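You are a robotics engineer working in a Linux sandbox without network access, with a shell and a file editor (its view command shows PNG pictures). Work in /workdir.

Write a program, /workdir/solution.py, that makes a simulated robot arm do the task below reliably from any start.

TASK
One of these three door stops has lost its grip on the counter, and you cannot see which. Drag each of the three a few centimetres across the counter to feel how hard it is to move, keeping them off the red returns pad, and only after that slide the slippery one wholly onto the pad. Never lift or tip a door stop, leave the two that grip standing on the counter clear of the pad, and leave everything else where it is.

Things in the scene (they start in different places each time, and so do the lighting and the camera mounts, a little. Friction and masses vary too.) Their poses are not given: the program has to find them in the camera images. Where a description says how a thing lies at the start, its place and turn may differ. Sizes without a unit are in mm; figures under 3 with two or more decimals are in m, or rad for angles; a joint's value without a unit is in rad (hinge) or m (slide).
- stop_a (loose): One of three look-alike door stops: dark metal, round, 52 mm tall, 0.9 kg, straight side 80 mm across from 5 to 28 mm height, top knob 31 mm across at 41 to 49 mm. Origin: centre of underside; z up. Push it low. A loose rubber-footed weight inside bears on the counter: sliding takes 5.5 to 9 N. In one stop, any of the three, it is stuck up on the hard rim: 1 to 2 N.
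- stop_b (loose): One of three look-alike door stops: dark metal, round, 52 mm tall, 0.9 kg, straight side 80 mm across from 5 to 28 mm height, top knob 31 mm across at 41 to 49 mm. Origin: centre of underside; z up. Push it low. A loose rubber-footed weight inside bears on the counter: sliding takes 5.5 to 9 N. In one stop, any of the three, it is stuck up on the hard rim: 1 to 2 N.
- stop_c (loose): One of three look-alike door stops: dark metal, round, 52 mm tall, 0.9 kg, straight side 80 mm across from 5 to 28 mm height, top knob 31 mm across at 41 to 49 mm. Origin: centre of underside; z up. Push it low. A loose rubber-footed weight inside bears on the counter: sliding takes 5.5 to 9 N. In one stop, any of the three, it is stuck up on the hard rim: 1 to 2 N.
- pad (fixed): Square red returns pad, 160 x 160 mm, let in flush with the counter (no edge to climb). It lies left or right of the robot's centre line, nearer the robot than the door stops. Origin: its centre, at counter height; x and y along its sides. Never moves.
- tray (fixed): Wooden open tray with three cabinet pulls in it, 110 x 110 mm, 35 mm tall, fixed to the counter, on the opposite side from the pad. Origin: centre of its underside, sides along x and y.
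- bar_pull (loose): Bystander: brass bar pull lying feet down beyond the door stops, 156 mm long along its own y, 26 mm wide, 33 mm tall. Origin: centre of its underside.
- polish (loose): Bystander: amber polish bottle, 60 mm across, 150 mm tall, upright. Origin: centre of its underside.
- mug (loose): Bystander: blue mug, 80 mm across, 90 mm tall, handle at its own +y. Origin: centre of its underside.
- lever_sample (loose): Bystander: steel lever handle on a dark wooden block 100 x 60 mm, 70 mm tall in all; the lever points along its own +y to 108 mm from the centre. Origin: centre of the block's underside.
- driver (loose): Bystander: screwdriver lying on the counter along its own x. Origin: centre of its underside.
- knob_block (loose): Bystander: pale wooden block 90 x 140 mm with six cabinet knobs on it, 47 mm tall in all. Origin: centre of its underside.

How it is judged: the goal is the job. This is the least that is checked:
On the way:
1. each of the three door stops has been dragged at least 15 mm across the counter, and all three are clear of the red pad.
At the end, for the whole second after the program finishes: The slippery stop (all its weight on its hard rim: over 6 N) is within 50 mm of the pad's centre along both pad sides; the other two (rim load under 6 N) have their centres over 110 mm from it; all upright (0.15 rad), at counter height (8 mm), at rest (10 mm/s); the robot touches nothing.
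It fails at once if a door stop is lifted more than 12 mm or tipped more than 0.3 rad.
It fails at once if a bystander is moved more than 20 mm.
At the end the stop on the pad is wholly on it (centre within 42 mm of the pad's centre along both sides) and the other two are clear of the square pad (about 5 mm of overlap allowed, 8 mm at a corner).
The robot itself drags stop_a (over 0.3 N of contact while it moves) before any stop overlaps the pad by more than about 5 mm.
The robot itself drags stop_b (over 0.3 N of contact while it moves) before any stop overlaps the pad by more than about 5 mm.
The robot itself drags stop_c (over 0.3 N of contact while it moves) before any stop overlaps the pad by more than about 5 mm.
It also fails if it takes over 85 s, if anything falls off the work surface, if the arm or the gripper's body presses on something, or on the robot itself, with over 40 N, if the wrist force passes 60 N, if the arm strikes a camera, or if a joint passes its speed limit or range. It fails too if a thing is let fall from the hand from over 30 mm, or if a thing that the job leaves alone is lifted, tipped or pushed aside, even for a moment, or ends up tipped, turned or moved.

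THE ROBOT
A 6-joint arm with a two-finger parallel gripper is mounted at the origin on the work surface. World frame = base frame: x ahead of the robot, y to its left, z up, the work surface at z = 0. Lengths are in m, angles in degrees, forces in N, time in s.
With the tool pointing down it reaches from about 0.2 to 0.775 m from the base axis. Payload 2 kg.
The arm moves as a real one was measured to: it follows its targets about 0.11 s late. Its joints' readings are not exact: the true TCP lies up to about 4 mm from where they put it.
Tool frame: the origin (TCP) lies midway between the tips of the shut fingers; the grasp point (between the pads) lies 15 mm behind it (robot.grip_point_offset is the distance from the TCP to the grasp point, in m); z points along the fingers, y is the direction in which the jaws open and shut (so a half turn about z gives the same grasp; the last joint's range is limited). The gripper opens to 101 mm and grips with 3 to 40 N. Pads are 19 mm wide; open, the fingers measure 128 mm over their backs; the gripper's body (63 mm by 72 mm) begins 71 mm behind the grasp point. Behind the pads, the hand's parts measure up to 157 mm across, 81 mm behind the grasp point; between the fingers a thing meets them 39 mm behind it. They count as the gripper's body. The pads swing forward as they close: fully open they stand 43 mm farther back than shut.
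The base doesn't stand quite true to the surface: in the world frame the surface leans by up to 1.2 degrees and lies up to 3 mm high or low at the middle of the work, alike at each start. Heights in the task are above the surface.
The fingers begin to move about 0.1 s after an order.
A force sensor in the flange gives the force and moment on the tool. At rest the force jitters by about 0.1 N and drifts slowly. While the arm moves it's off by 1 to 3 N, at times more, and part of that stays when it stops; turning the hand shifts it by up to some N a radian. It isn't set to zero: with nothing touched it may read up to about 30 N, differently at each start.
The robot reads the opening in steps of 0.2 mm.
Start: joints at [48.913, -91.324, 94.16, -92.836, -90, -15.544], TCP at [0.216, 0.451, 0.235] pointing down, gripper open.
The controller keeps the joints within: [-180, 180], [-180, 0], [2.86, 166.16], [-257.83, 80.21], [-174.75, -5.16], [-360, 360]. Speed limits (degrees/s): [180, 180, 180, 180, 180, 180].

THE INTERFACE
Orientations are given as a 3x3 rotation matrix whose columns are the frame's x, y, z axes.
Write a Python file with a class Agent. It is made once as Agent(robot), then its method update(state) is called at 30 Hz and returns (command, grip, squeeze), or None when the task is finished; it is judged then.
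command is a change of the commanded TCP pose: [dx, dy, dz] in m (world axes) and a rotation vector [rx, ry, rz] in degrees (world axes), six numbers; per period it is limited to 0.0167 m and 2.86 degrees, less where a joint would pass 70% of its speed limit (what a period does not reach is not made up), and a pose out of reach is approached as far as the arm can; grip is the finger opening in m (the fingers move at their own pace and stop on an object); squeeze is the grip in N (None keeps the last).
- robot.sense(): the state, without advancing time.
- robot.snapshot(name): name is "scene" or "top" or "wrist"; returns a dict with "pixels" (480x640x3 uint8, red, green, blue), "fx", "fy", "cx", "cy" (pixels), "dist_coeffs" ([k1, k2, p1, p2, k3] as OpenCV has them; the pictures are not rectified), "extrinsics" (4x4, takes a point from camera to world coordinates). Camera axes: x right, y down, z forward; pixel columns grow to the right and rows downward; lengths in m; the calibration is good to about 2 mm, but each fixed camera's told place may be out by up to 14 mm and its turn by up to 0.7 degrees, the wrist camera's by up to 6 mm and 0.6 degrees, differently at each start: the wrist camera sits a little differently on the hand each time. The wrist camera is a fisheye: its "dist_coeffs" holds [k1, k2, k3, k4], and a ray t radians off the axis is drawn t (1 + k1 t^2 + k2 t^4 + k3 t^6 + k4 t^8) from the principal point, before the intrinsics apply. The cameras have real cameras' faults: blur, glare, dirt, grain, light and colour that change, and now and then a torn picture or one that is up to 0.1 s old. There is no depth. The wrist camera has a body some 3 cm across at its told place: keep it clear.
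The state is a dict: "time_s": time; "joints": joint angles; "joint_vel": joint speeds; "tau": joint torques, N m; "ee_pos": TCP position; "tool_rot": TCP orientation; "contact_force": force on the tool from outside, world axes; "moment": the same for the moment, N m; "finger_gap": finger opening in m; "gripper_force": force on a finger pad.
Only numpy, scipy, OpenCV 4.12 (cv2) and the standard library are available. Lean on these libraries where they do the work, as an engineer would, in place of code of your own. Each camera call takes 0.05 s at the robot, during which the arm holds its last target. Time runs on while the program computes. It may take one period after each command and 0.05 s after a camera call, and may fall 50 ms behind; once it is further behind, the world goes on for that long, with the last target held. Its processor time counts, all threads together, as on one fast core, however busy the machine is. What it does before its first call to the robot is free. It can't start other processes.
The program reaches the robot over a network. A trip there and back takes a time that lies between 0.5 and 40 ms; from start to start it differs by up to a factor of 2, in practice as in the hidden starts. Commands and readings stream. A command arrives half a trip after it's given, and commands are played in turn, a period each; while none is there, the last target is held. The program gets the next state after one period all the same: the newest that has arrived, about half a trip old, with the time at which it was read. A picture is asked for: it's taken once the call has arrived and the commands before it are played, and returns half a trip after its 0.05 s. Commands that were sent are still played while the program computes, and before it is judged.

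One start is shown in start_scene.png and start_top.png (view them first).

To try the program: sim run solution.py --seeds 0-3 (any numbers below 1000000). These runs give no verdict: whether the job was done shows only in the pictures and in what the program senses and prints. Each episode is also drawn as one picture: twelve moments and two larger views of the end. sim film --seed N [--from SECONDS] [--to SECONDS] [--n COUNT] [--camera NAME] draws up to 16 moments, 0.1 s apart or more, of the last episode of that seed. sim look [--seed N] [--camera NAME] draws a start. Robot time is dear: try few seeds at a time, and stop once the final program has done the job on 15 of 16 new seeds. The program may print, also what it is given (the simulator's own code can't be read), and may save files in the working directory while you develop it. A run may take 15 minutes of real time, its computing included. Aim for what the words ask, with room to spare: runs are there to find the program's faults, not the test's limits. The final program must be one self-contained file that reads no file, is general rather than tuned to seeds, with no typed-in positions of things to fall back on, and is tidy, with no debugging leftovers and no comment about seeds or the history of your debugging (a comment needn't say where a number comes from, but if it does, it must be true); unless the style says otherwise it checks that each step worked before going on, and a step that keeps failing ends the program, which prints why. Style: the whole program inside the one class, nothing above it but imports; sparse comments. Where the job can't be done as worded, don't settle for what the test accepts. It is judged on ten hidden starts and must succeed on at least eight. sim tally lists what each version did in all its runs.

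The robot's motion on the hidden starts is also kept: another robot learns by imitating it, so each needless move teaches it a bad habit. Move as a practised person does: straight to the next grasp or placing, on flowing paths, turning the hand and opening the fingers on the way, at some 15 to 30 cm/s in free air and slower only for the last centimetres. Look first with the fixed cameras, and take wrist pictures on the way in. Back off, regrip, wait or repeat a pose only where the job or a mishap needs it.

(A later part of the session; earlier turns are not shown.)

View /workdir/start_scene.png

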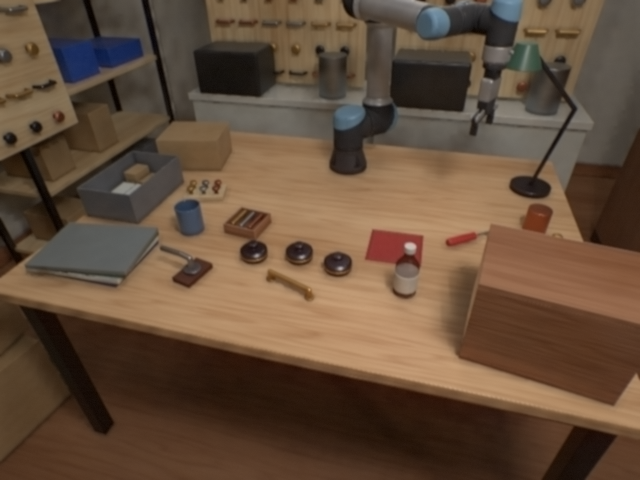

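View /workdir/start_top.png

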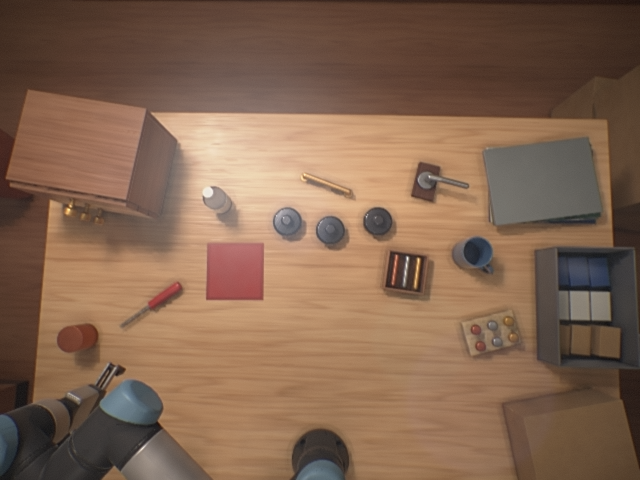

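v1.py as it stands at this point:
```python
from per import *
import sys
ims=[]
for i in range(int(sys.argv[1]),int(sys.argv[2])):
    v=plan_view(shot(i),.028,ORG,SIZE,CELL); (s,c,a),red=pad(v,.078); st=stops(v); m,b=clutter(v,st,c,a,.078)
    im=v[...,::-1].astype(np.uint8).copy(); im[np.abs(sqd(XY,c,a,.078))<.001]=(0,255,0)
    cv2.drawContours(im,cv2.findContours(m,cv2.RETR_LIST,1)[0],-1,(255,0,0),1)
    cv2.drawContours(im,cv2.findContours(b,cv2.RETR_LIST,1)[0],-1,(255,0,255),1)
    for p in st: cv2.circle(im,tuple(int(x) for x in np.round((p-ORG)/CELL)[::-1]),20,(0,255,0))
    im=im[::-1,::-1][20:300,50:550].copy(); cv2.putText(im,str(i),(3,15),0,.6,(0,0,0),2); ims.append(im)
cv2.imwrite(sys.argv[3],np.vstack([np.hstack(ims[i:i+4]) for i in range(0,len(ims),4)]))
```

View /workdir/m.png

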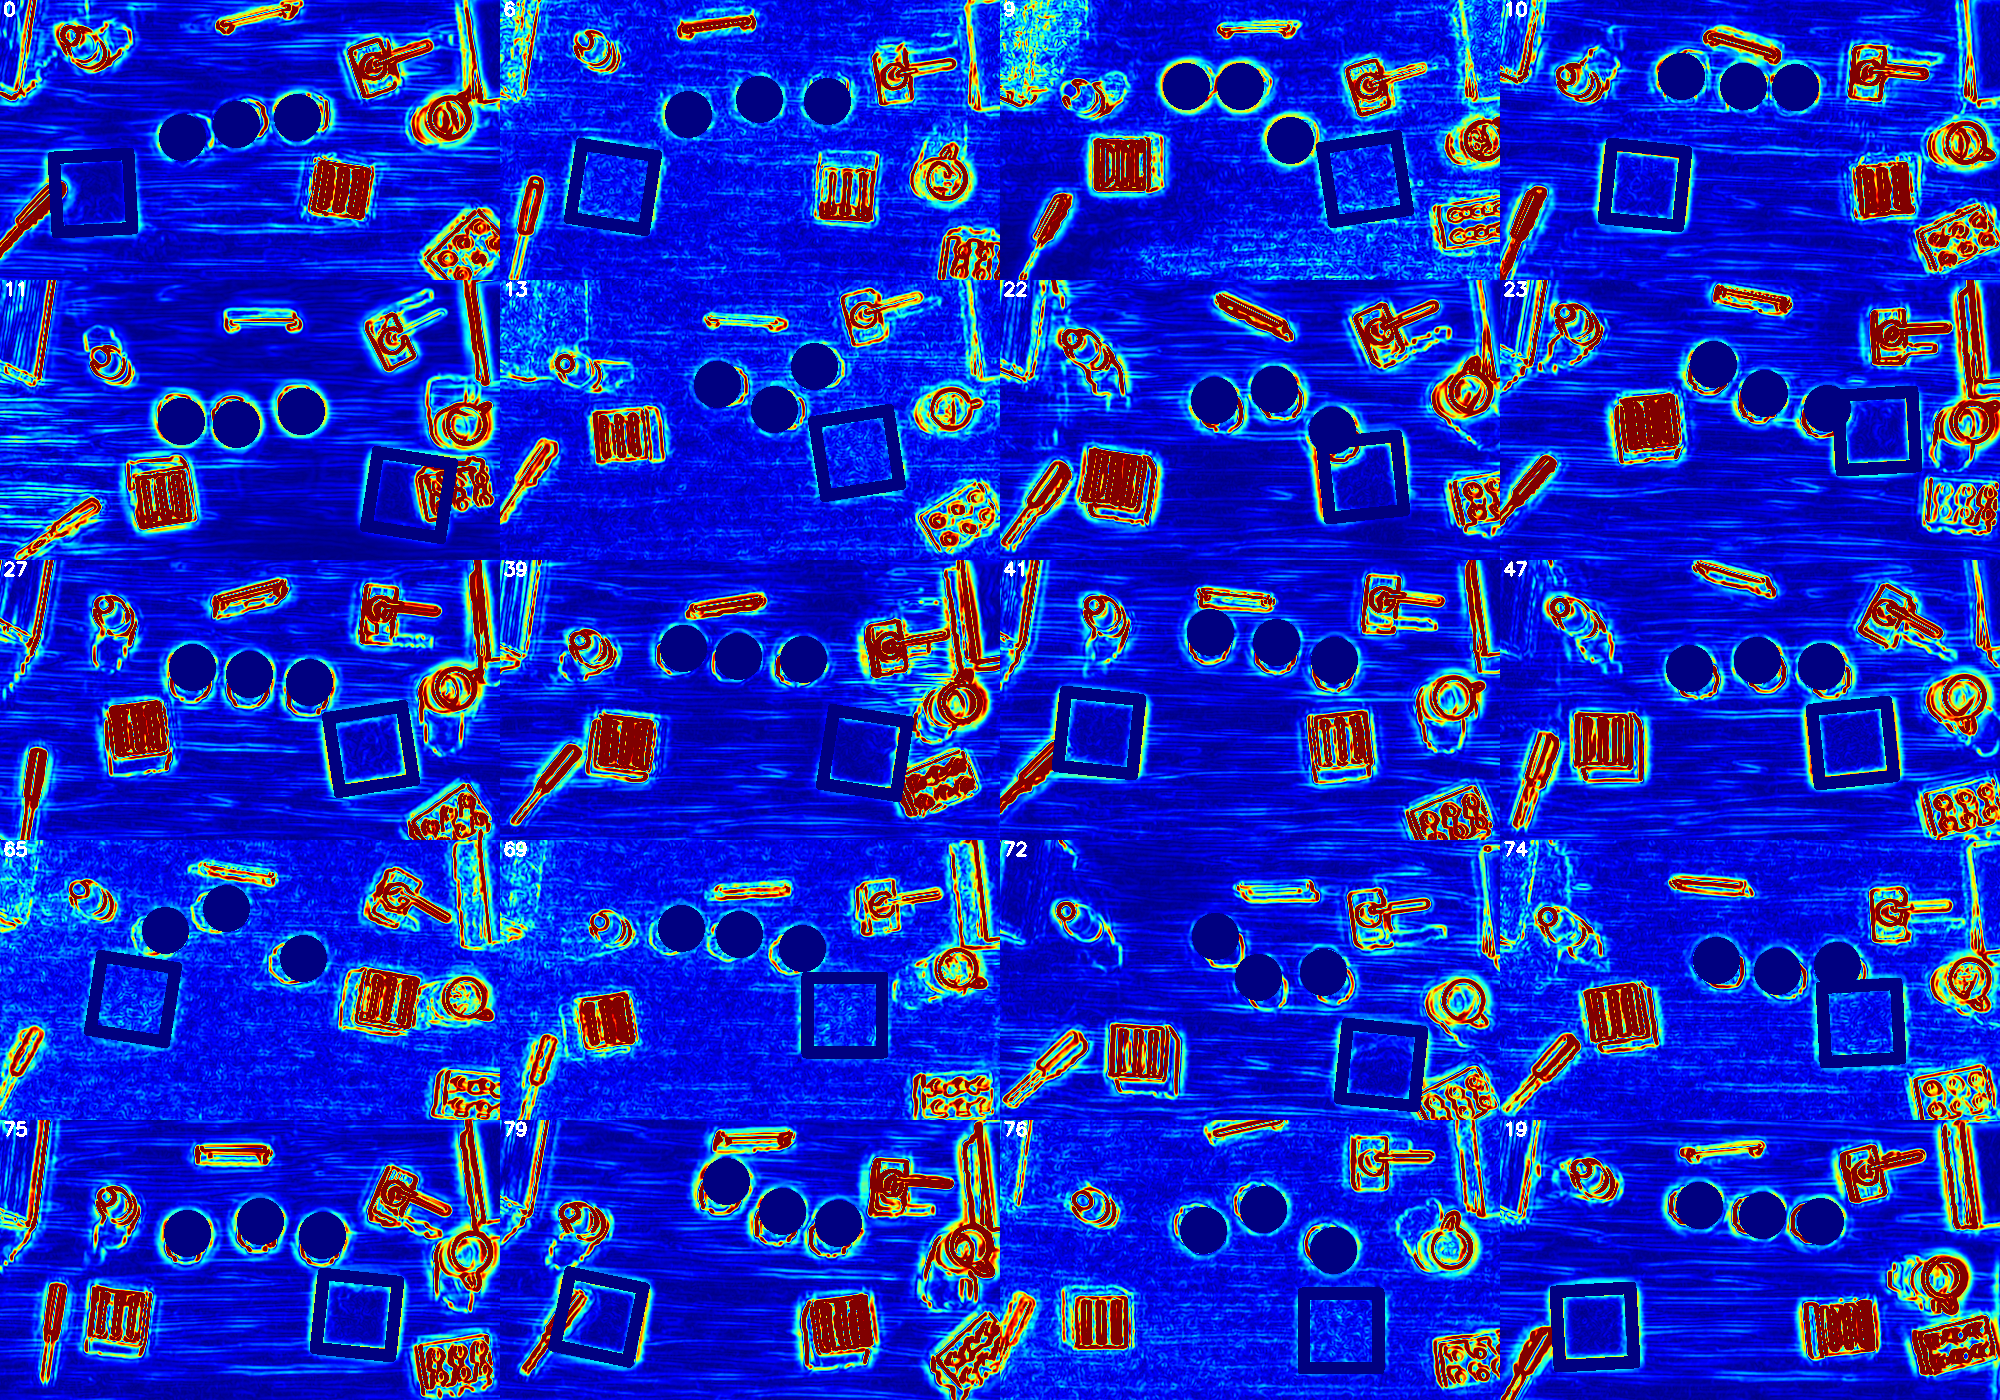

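```bash
cd /workdir; cat >> per.py <<'E'
def clutter(v,st,c,a,half):
    L=cv2.GaussianBlur(np.log(v+50),(0,0),1.4)
    G=np.dstack(np.gradient(L,axis=(0,1))); G2=G-cv2.blur(G,(21,21))
    dp=sqd(XY,c,a,half)
    ds=np.min([np.linalg.norm(XY-p,axis=-1) for p in st],0)
    e=np.zeros(SIZE,np.float32)
    for region,shade in ((dp>.009,.006),(dp<-.016,.003)):
        floor=.002**2*np.eye(6)+shade**2*np.kron(np.eye(2),np.ones((3,3)))
        g=G2[region]; s=g[::max(1,len(g)//8000)]; W=np.eye(6,dtype=np.float32)
        for k in range(3):
            d=np.linalg.norm(s@W,axis=1); q=s[d<np.percentile(d,60)]
            W=np.linalg.cholesky(np.linalg.inv(q.T@q/len(q)+floor)).astype(np.float32)
        e[region]=np.minimum(np.linalg.norm(g@W,axis=1),np.linalg.norm(G[region]@W,axis=1))
    edge=(e>6.5)&(ds>.047)
    lab,n=ndimage.label(edge&(ds>.078),np.ones((3,3)))
    strong=np.bincount(lab[e>9],minlength=n+1); strong[0]=0
    core=(strong>=12)[lab]
    m=np.uint8(core|(edge&(ds<=.078)&(dist(core)<.02)))
    m=cv2.morphologyEx(m,cv2.MORPH_CLOSE,disc(.018))
    cs=cv2.findContours(m,cv2.RETR_EXTERNAL,cv2.CHAIN_APPROX_SIMPLE)[0]
    tall=np.zeros_like(m)
    for k in cs:
        w,l=np.sort(cv2.minAreaRect(k)[1])*CELL
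        cv2.drawContours(m,[k],0,1,-1)
        if w>.025 and not(w<.065 and l>.14): cv2.drawContours(tall,[k],0,1,-1)
    m[ds<.044]=0
    m=cv2.erode(m,disc(.002))
    return m,tall&m
E
python3 v1.py 0 28 m.png; python3 v1.py 52 80 m2.png
```

View /workdir/m.png

View /workdir/m2.png

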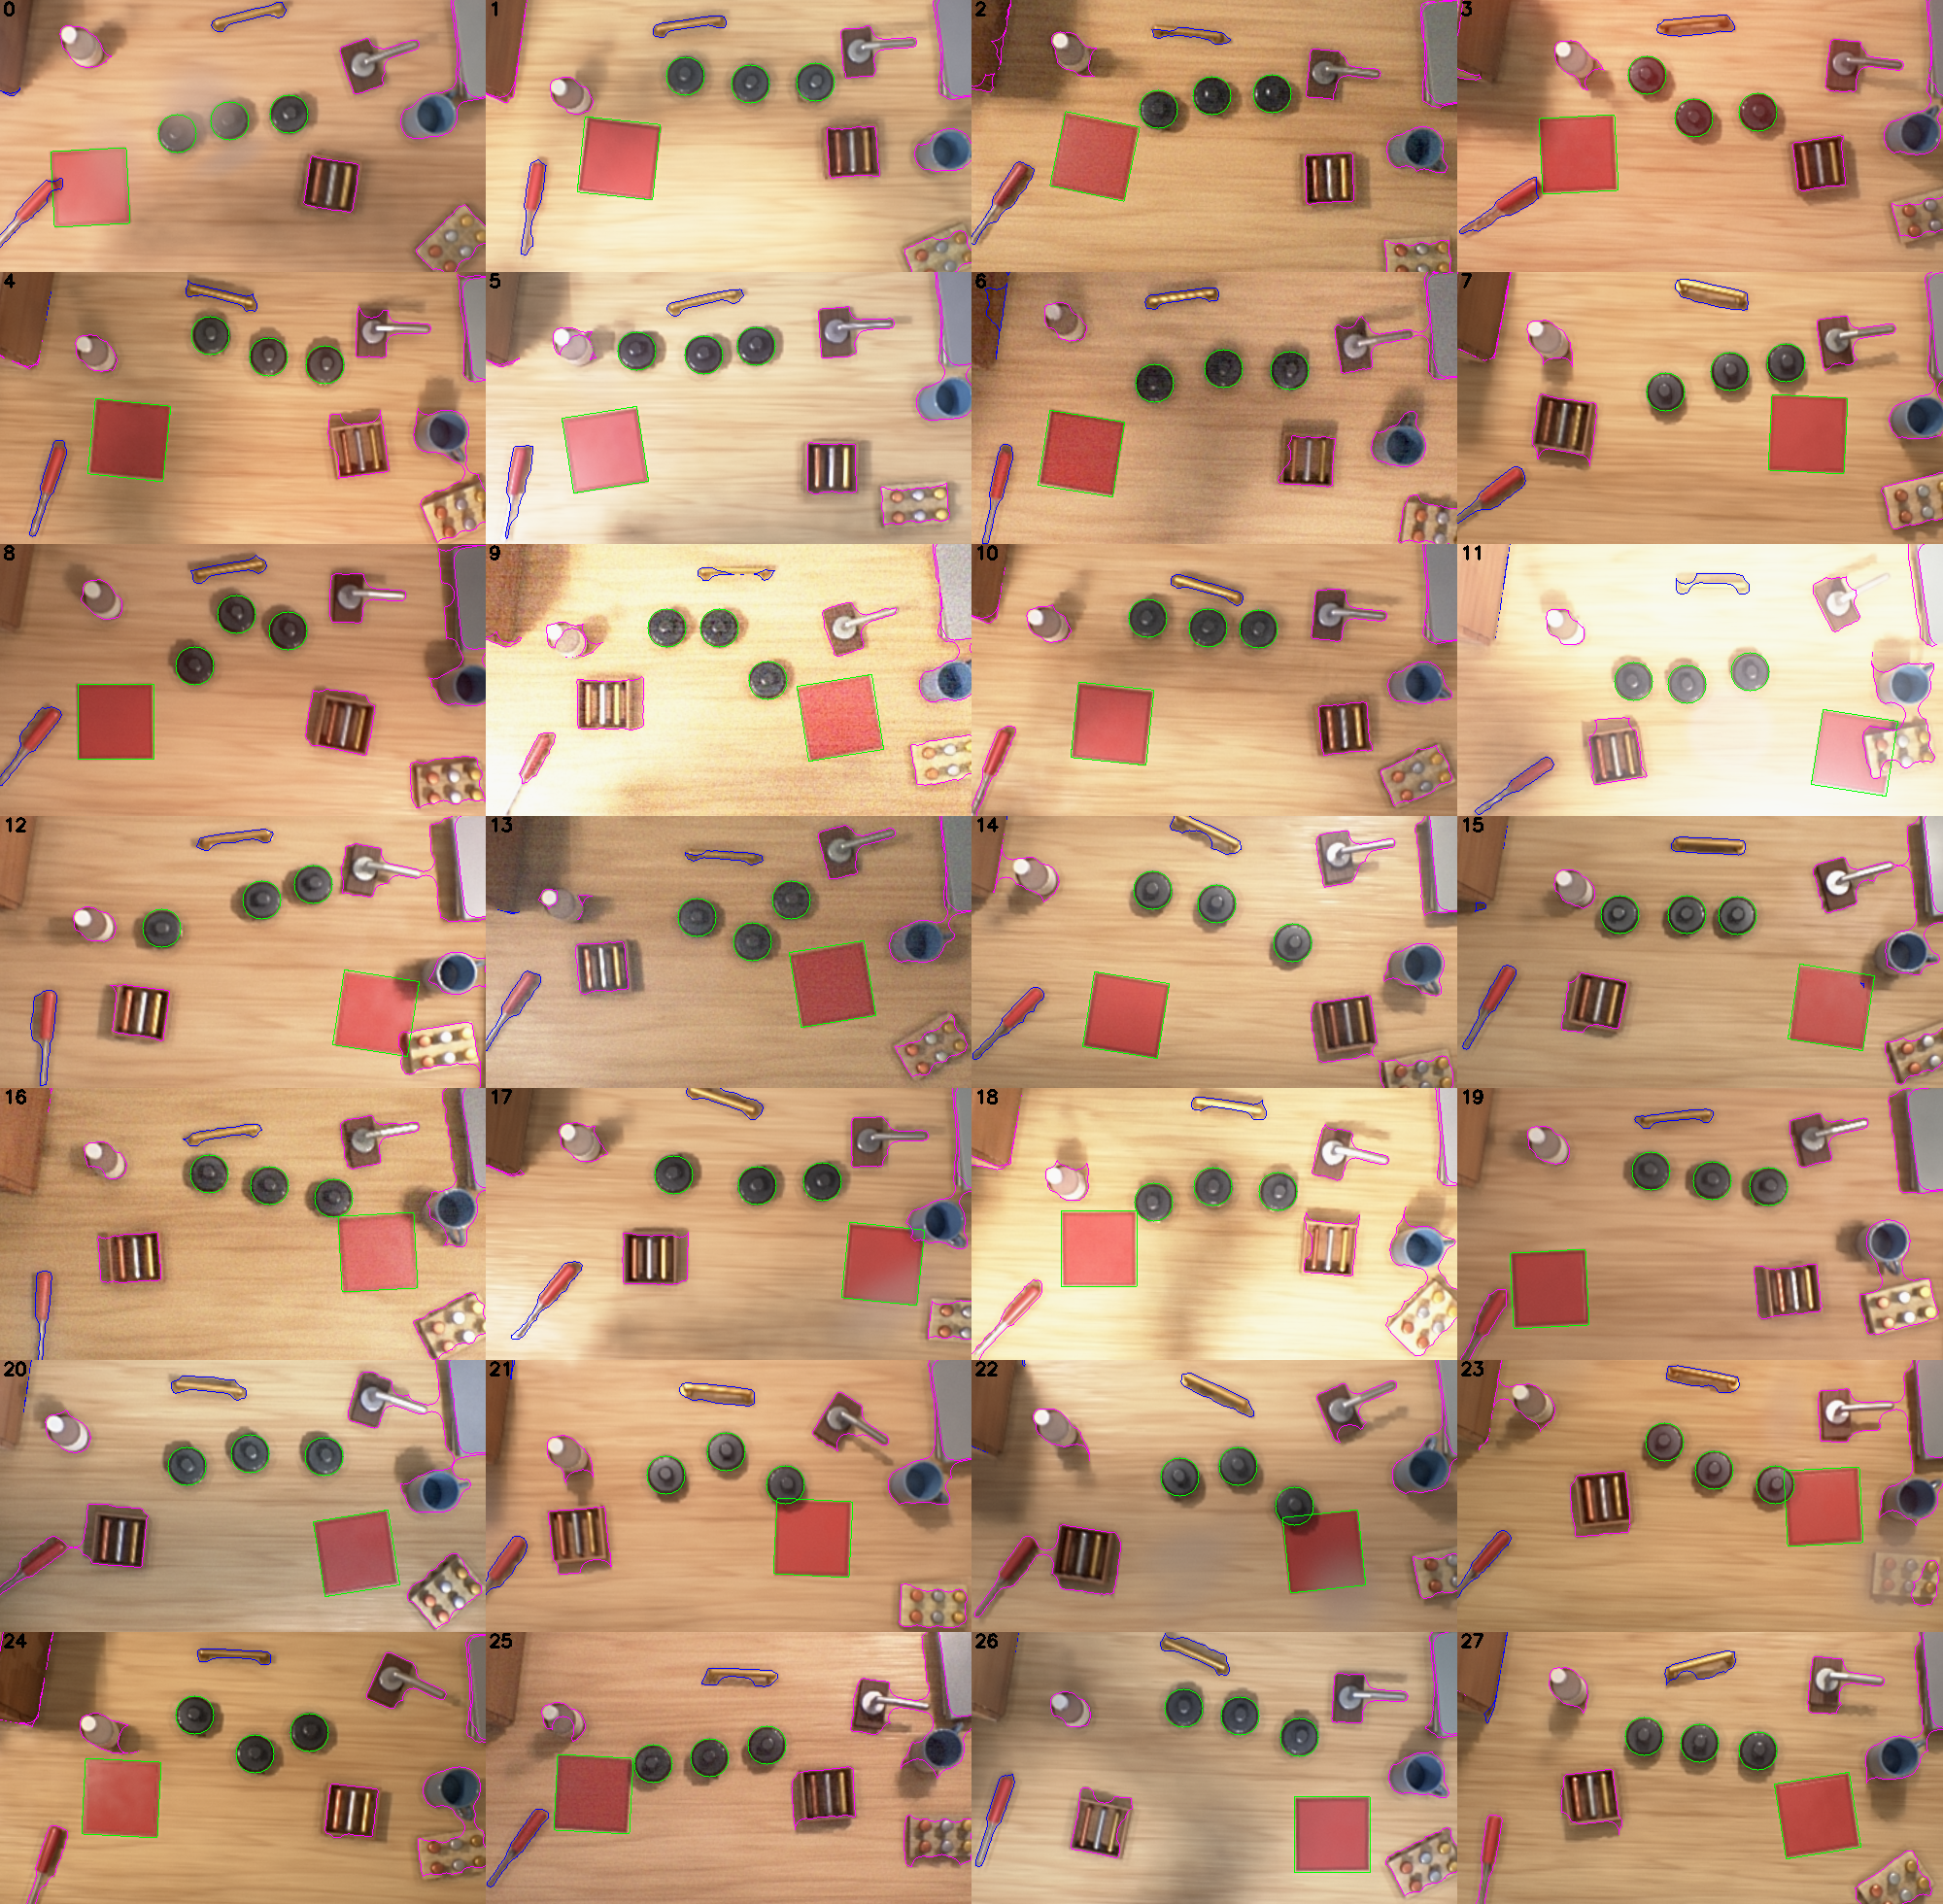

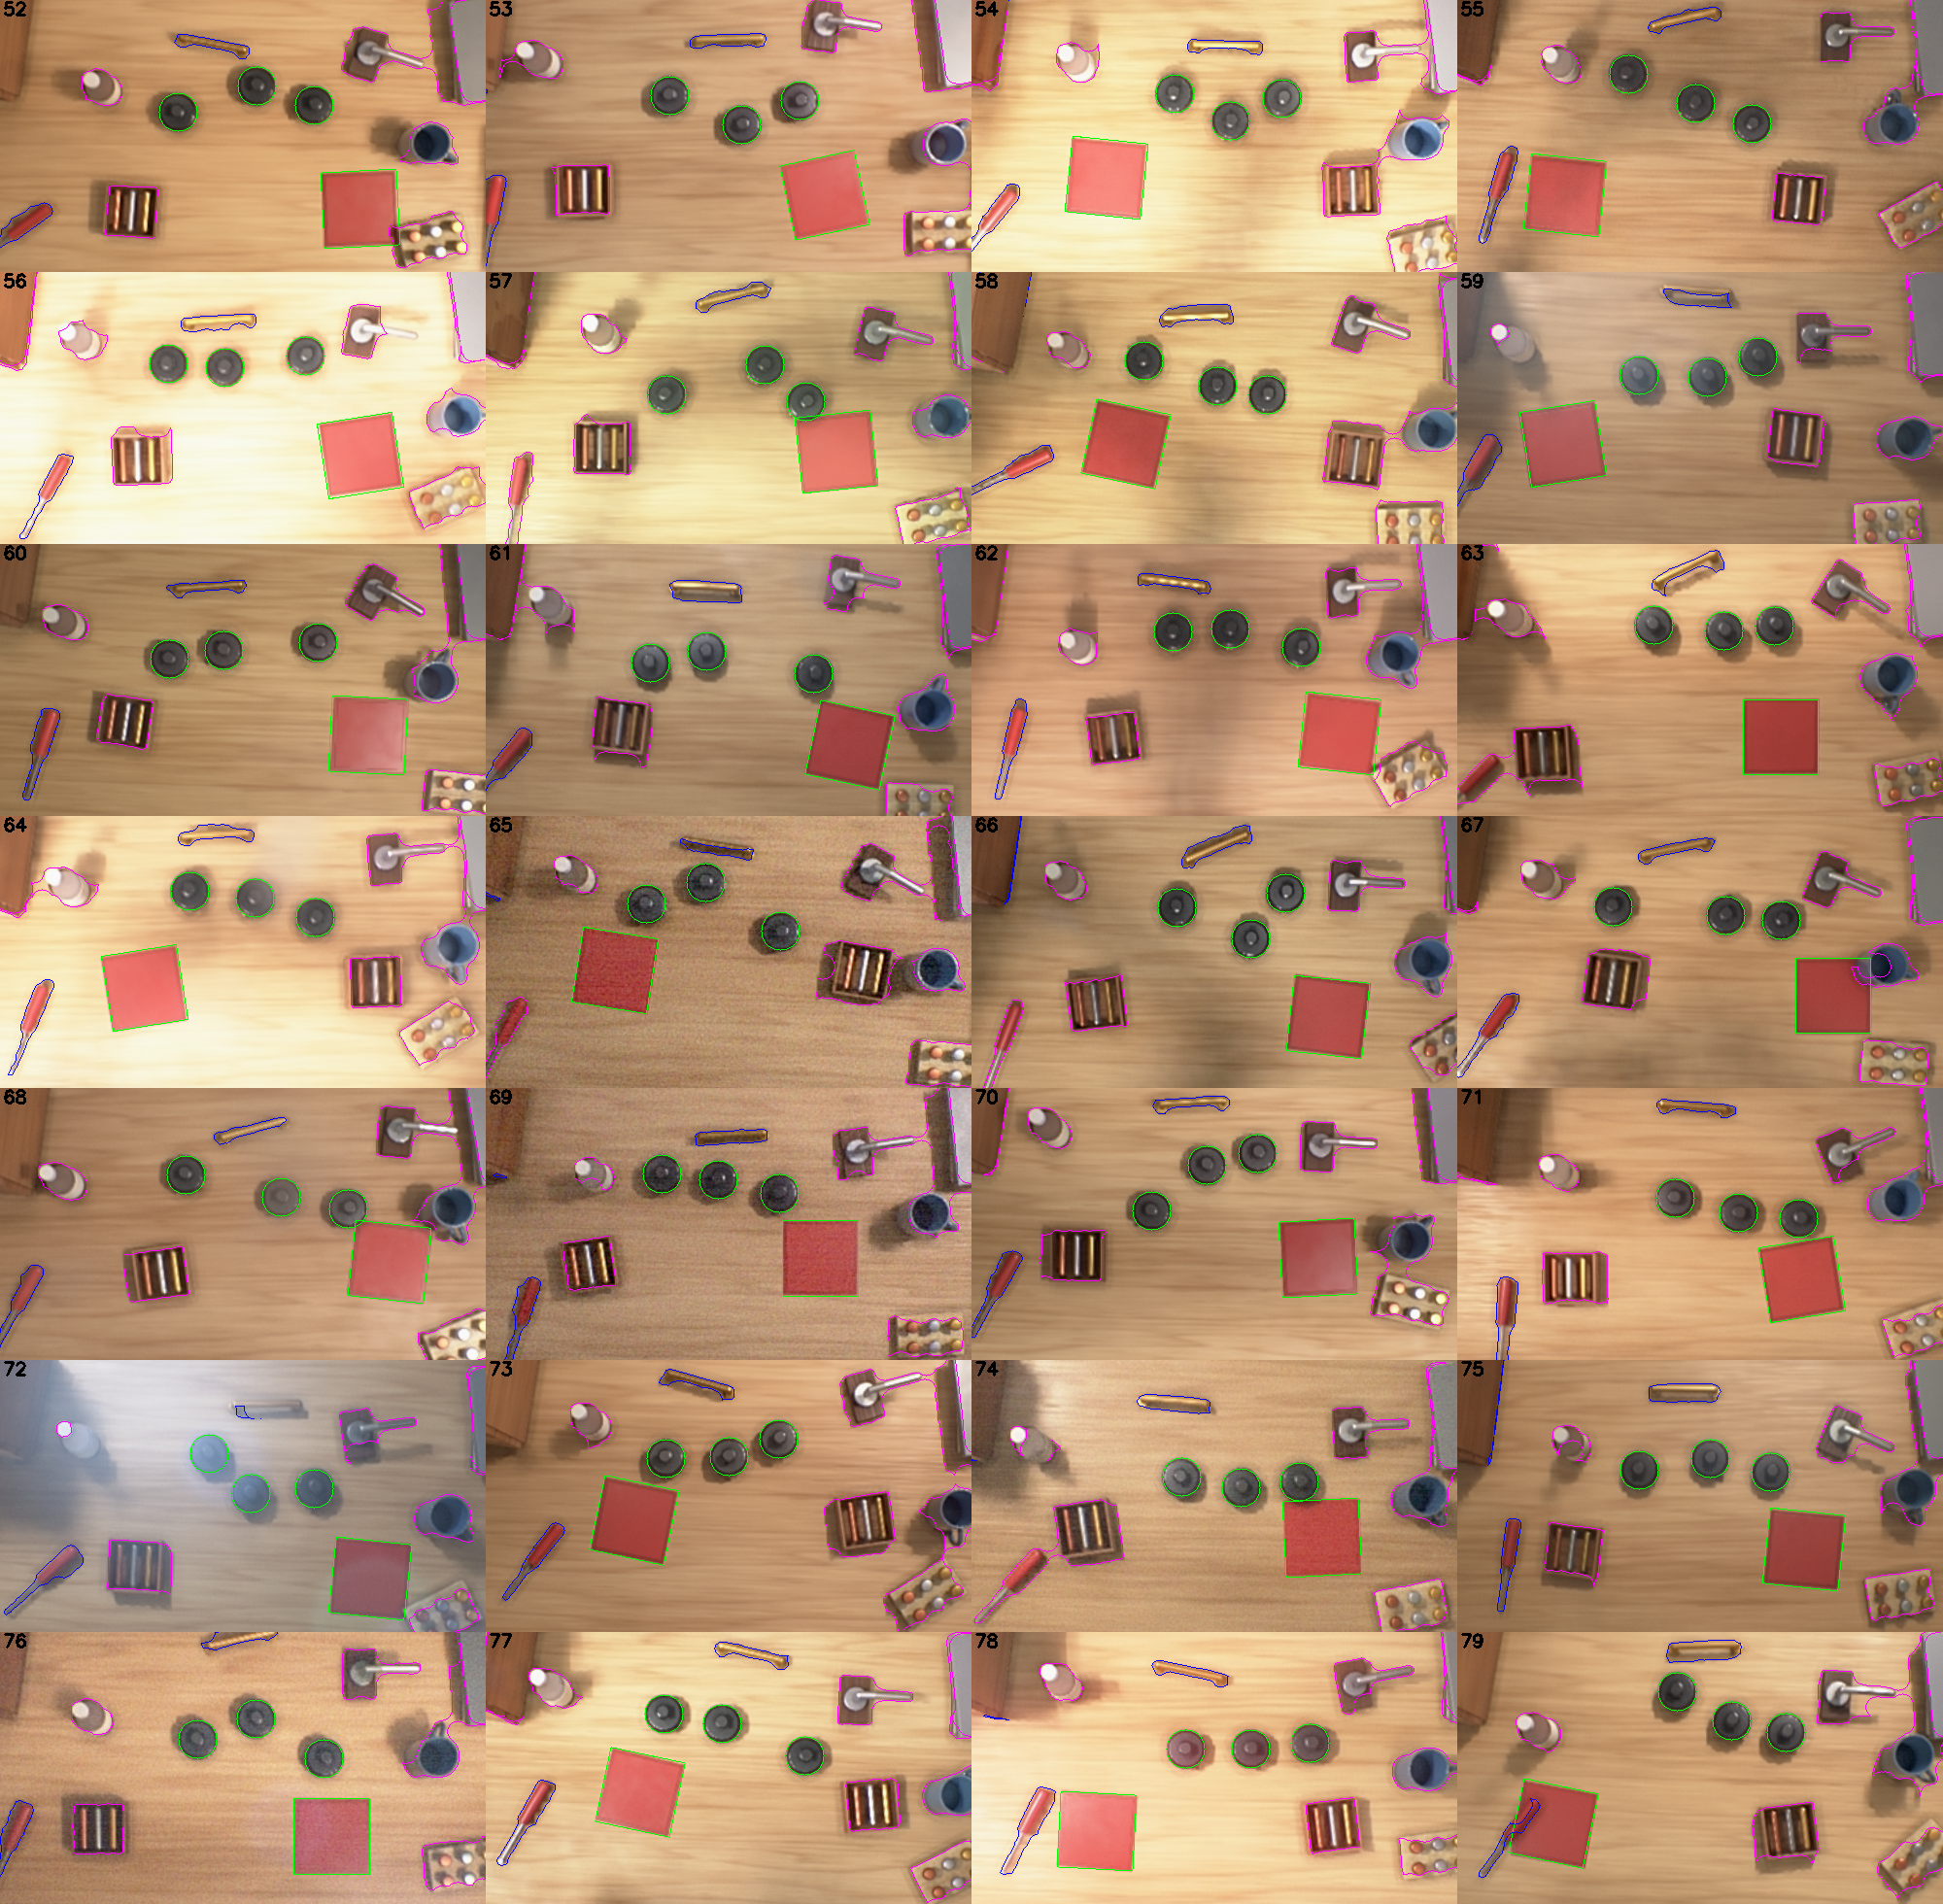

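```bash
cd /workdir; cat > ex2.py <<'E'
import numpy as np, pickle, glob
class Agent:
    def __init__(s, robot): s.r=robot
    def update(s,st):
        p=[s.r.snapshot(n) for n in ('top','top','top','wrist','wrist')]
        n=len(glob.glob('dat/st_*.pkl'))
        import time
        pickle.dump((st,p),open('dat/st_%d.pkl'%int(abs(st['contact_force'][0])*1e4),'wb')); print(int(abs(st['contact_force'][0])*1e4))
        return None
E
sim run ex2.py --seeds 1-8 | grep -v drawn | tr '\n' ' '
cat > v3.py <<'E'
import pickle,glob,cv2,numpy as np
np.set_printoptions(precision=4,suppress=True,linewidth=160)
rows=[]
for f in sorted(glob.glob('dat/st_*.pkl')):
    st,p=pickle.load(open(f,'rb')); w=p[3]
    T=np.eye(4);T[:3,:3]=st['tool_rot'];T[:3,3]=st['ee_pos']; M=np.linalg.inv(T)@w['extrinsics']; print(f,M[:3,3],M[:3,2],w['fx'],p[0]['extrinsics'][:3,3])
    K=np.array([[w['fx'],0,w['cx']],[0,w['fy'],w['cy']],[0,0,1]]); Mi=np.linalg.inv(M)
    o=[]
    for sg in(-1,1):
        P=np.array([[x,sg*y,z] for x in(.0095,-.0095) for y in (.0504,.064) for z in(-.043,-.073)])
        uv=cv2.fisheye.projectPoints((P@Mi[:3,:3].T+Mi[:3,3])[None],np.zeros(3),np.zeros(3),K,np.array(w['dist_coeffs']))[0][0]
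        c=np.int32(uv[0])-(50 if sg<0 else 30,30); im=w['pixels'][c[1]:c[1]+100,c[0]:c[0]+80,::-1]
        im=cv2.resize(np.uint8((im/255)**.6*255),None,fx=5,fy=5,interpolation=cv2.INTER_CUBIC)
        for q in uv: cv2.circle(im,tuple(np.int32((q-c+.5)*5).tolist()),3,(0,255,0),-1)
        o.append(im)
    rows.append(np.hstack(o))
cv2.imwrite('m.png',np.vstack([np.hstack(rows[i:i+2]) for i in range(0,8,2)]))
E
python3 v3.py
```

View /workdir/m.png

```text
seed 1: ran (1.73 s)   peaks (forces smoothed over 0.04 s; joint_speed as a share of its limit): {'wrist_N': 0.02, 'joint_speed': 0.0}   printed:     24132 seed 2: ran (1.69 s)   peaks (forces smoothed over 0.04 s; joint_speed as a share of its limit): {'wrist_N': 0.02, 'joint_speed': 0.0}   printed:     6270 seed 3: ran (1.67 s)   peaks (forces smoothed over 0.04 s; joint_speed as a share of its limit): {'wrist_N': 0.02, 'joint_speed': 0.0}   printed:     76185 seed 4: ran (1.67 s)   peaks (forces smoothed over 0.04 s; joint_speed as a share of its limit): {'wrist_N': 0.02, 'joint_speed': 0.0}   printed:     189630 seed 5: ran (1.66 s)   peaks (forces smoothed over 0.04 s; joint_speed as a share of its limit): {'wrist_N': 0.02, 'joint_speed': 0.0}   printed:     37081 seed 6: ran (1.73 s)   peaks (forces smoothed over 0.04 s; joint_speed as a share of its limit): {'wrist_N': 0.02, 'joint_speed': 0.0}   printed:     84437 seed 7: ran (1.72 s)   peaks (forces smoothed over 0.04 s; joint_speed as a share of its limit): {'wrist_N': 0.02, 'joint_speed': 0.0}   printed:     45141 seed 8: ran (1.74 s)   peaks (forces smoothed over 0.04 s; joint_speed as a share of its limit): {'wrist_N': 0.02, 'joint_speed': 0.0}   printed:     3258 8 run dat/st_189630.pkl [ 0.0831 -0.0047 -0.1744] [-0.3735 -0.001   0.9276] 419.3 [0.4046 0.0033 1.1843]
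dat/st_24132.pkl [ 0.0831 -0.0047 -0.1744] [-0.3735 -0.001   0.9276] 419.3 [0.4019 0.0176 1.1844]
dat/st_3258.pkl [ 0.0831 -0.0047 -0.1744] [-0.3735 -0.001   0.9276] 419.3 [0.4378 0.0196 1.1876]
dat/st_37081.pkl [ 0.0831 -0.0047 -0.1744] [-0.3735 -0.001   0.9276] 419.3 [0.4162 0.0268 1.1746]
dat/st_45141.pkl [ 0.0831 -0.0047 -0.1744] [-0.3735 -0.001   0.9276] 419.3 [0.3969 0.0039 1.1704]
dat/st_6270.pkl [ 0.0831 -0.0047 -0.1744] [-0.3735 -0.001   0.9276] 419.3 [0.4201 0.0306 1.199 ]
dat/st_76185.pkl [ 0.0831 -0.0047 -0.1744] [-0.3735 -0.001   0.9276] 419.3 [0.4322 0.0143 1.1984]
dat/st_84437.pkl [ 0.0831 -0.0047 -0.1744] [-0.3735 -0.001   0.9276] 419.3 [0.4397 0.0028 1.1831]
```

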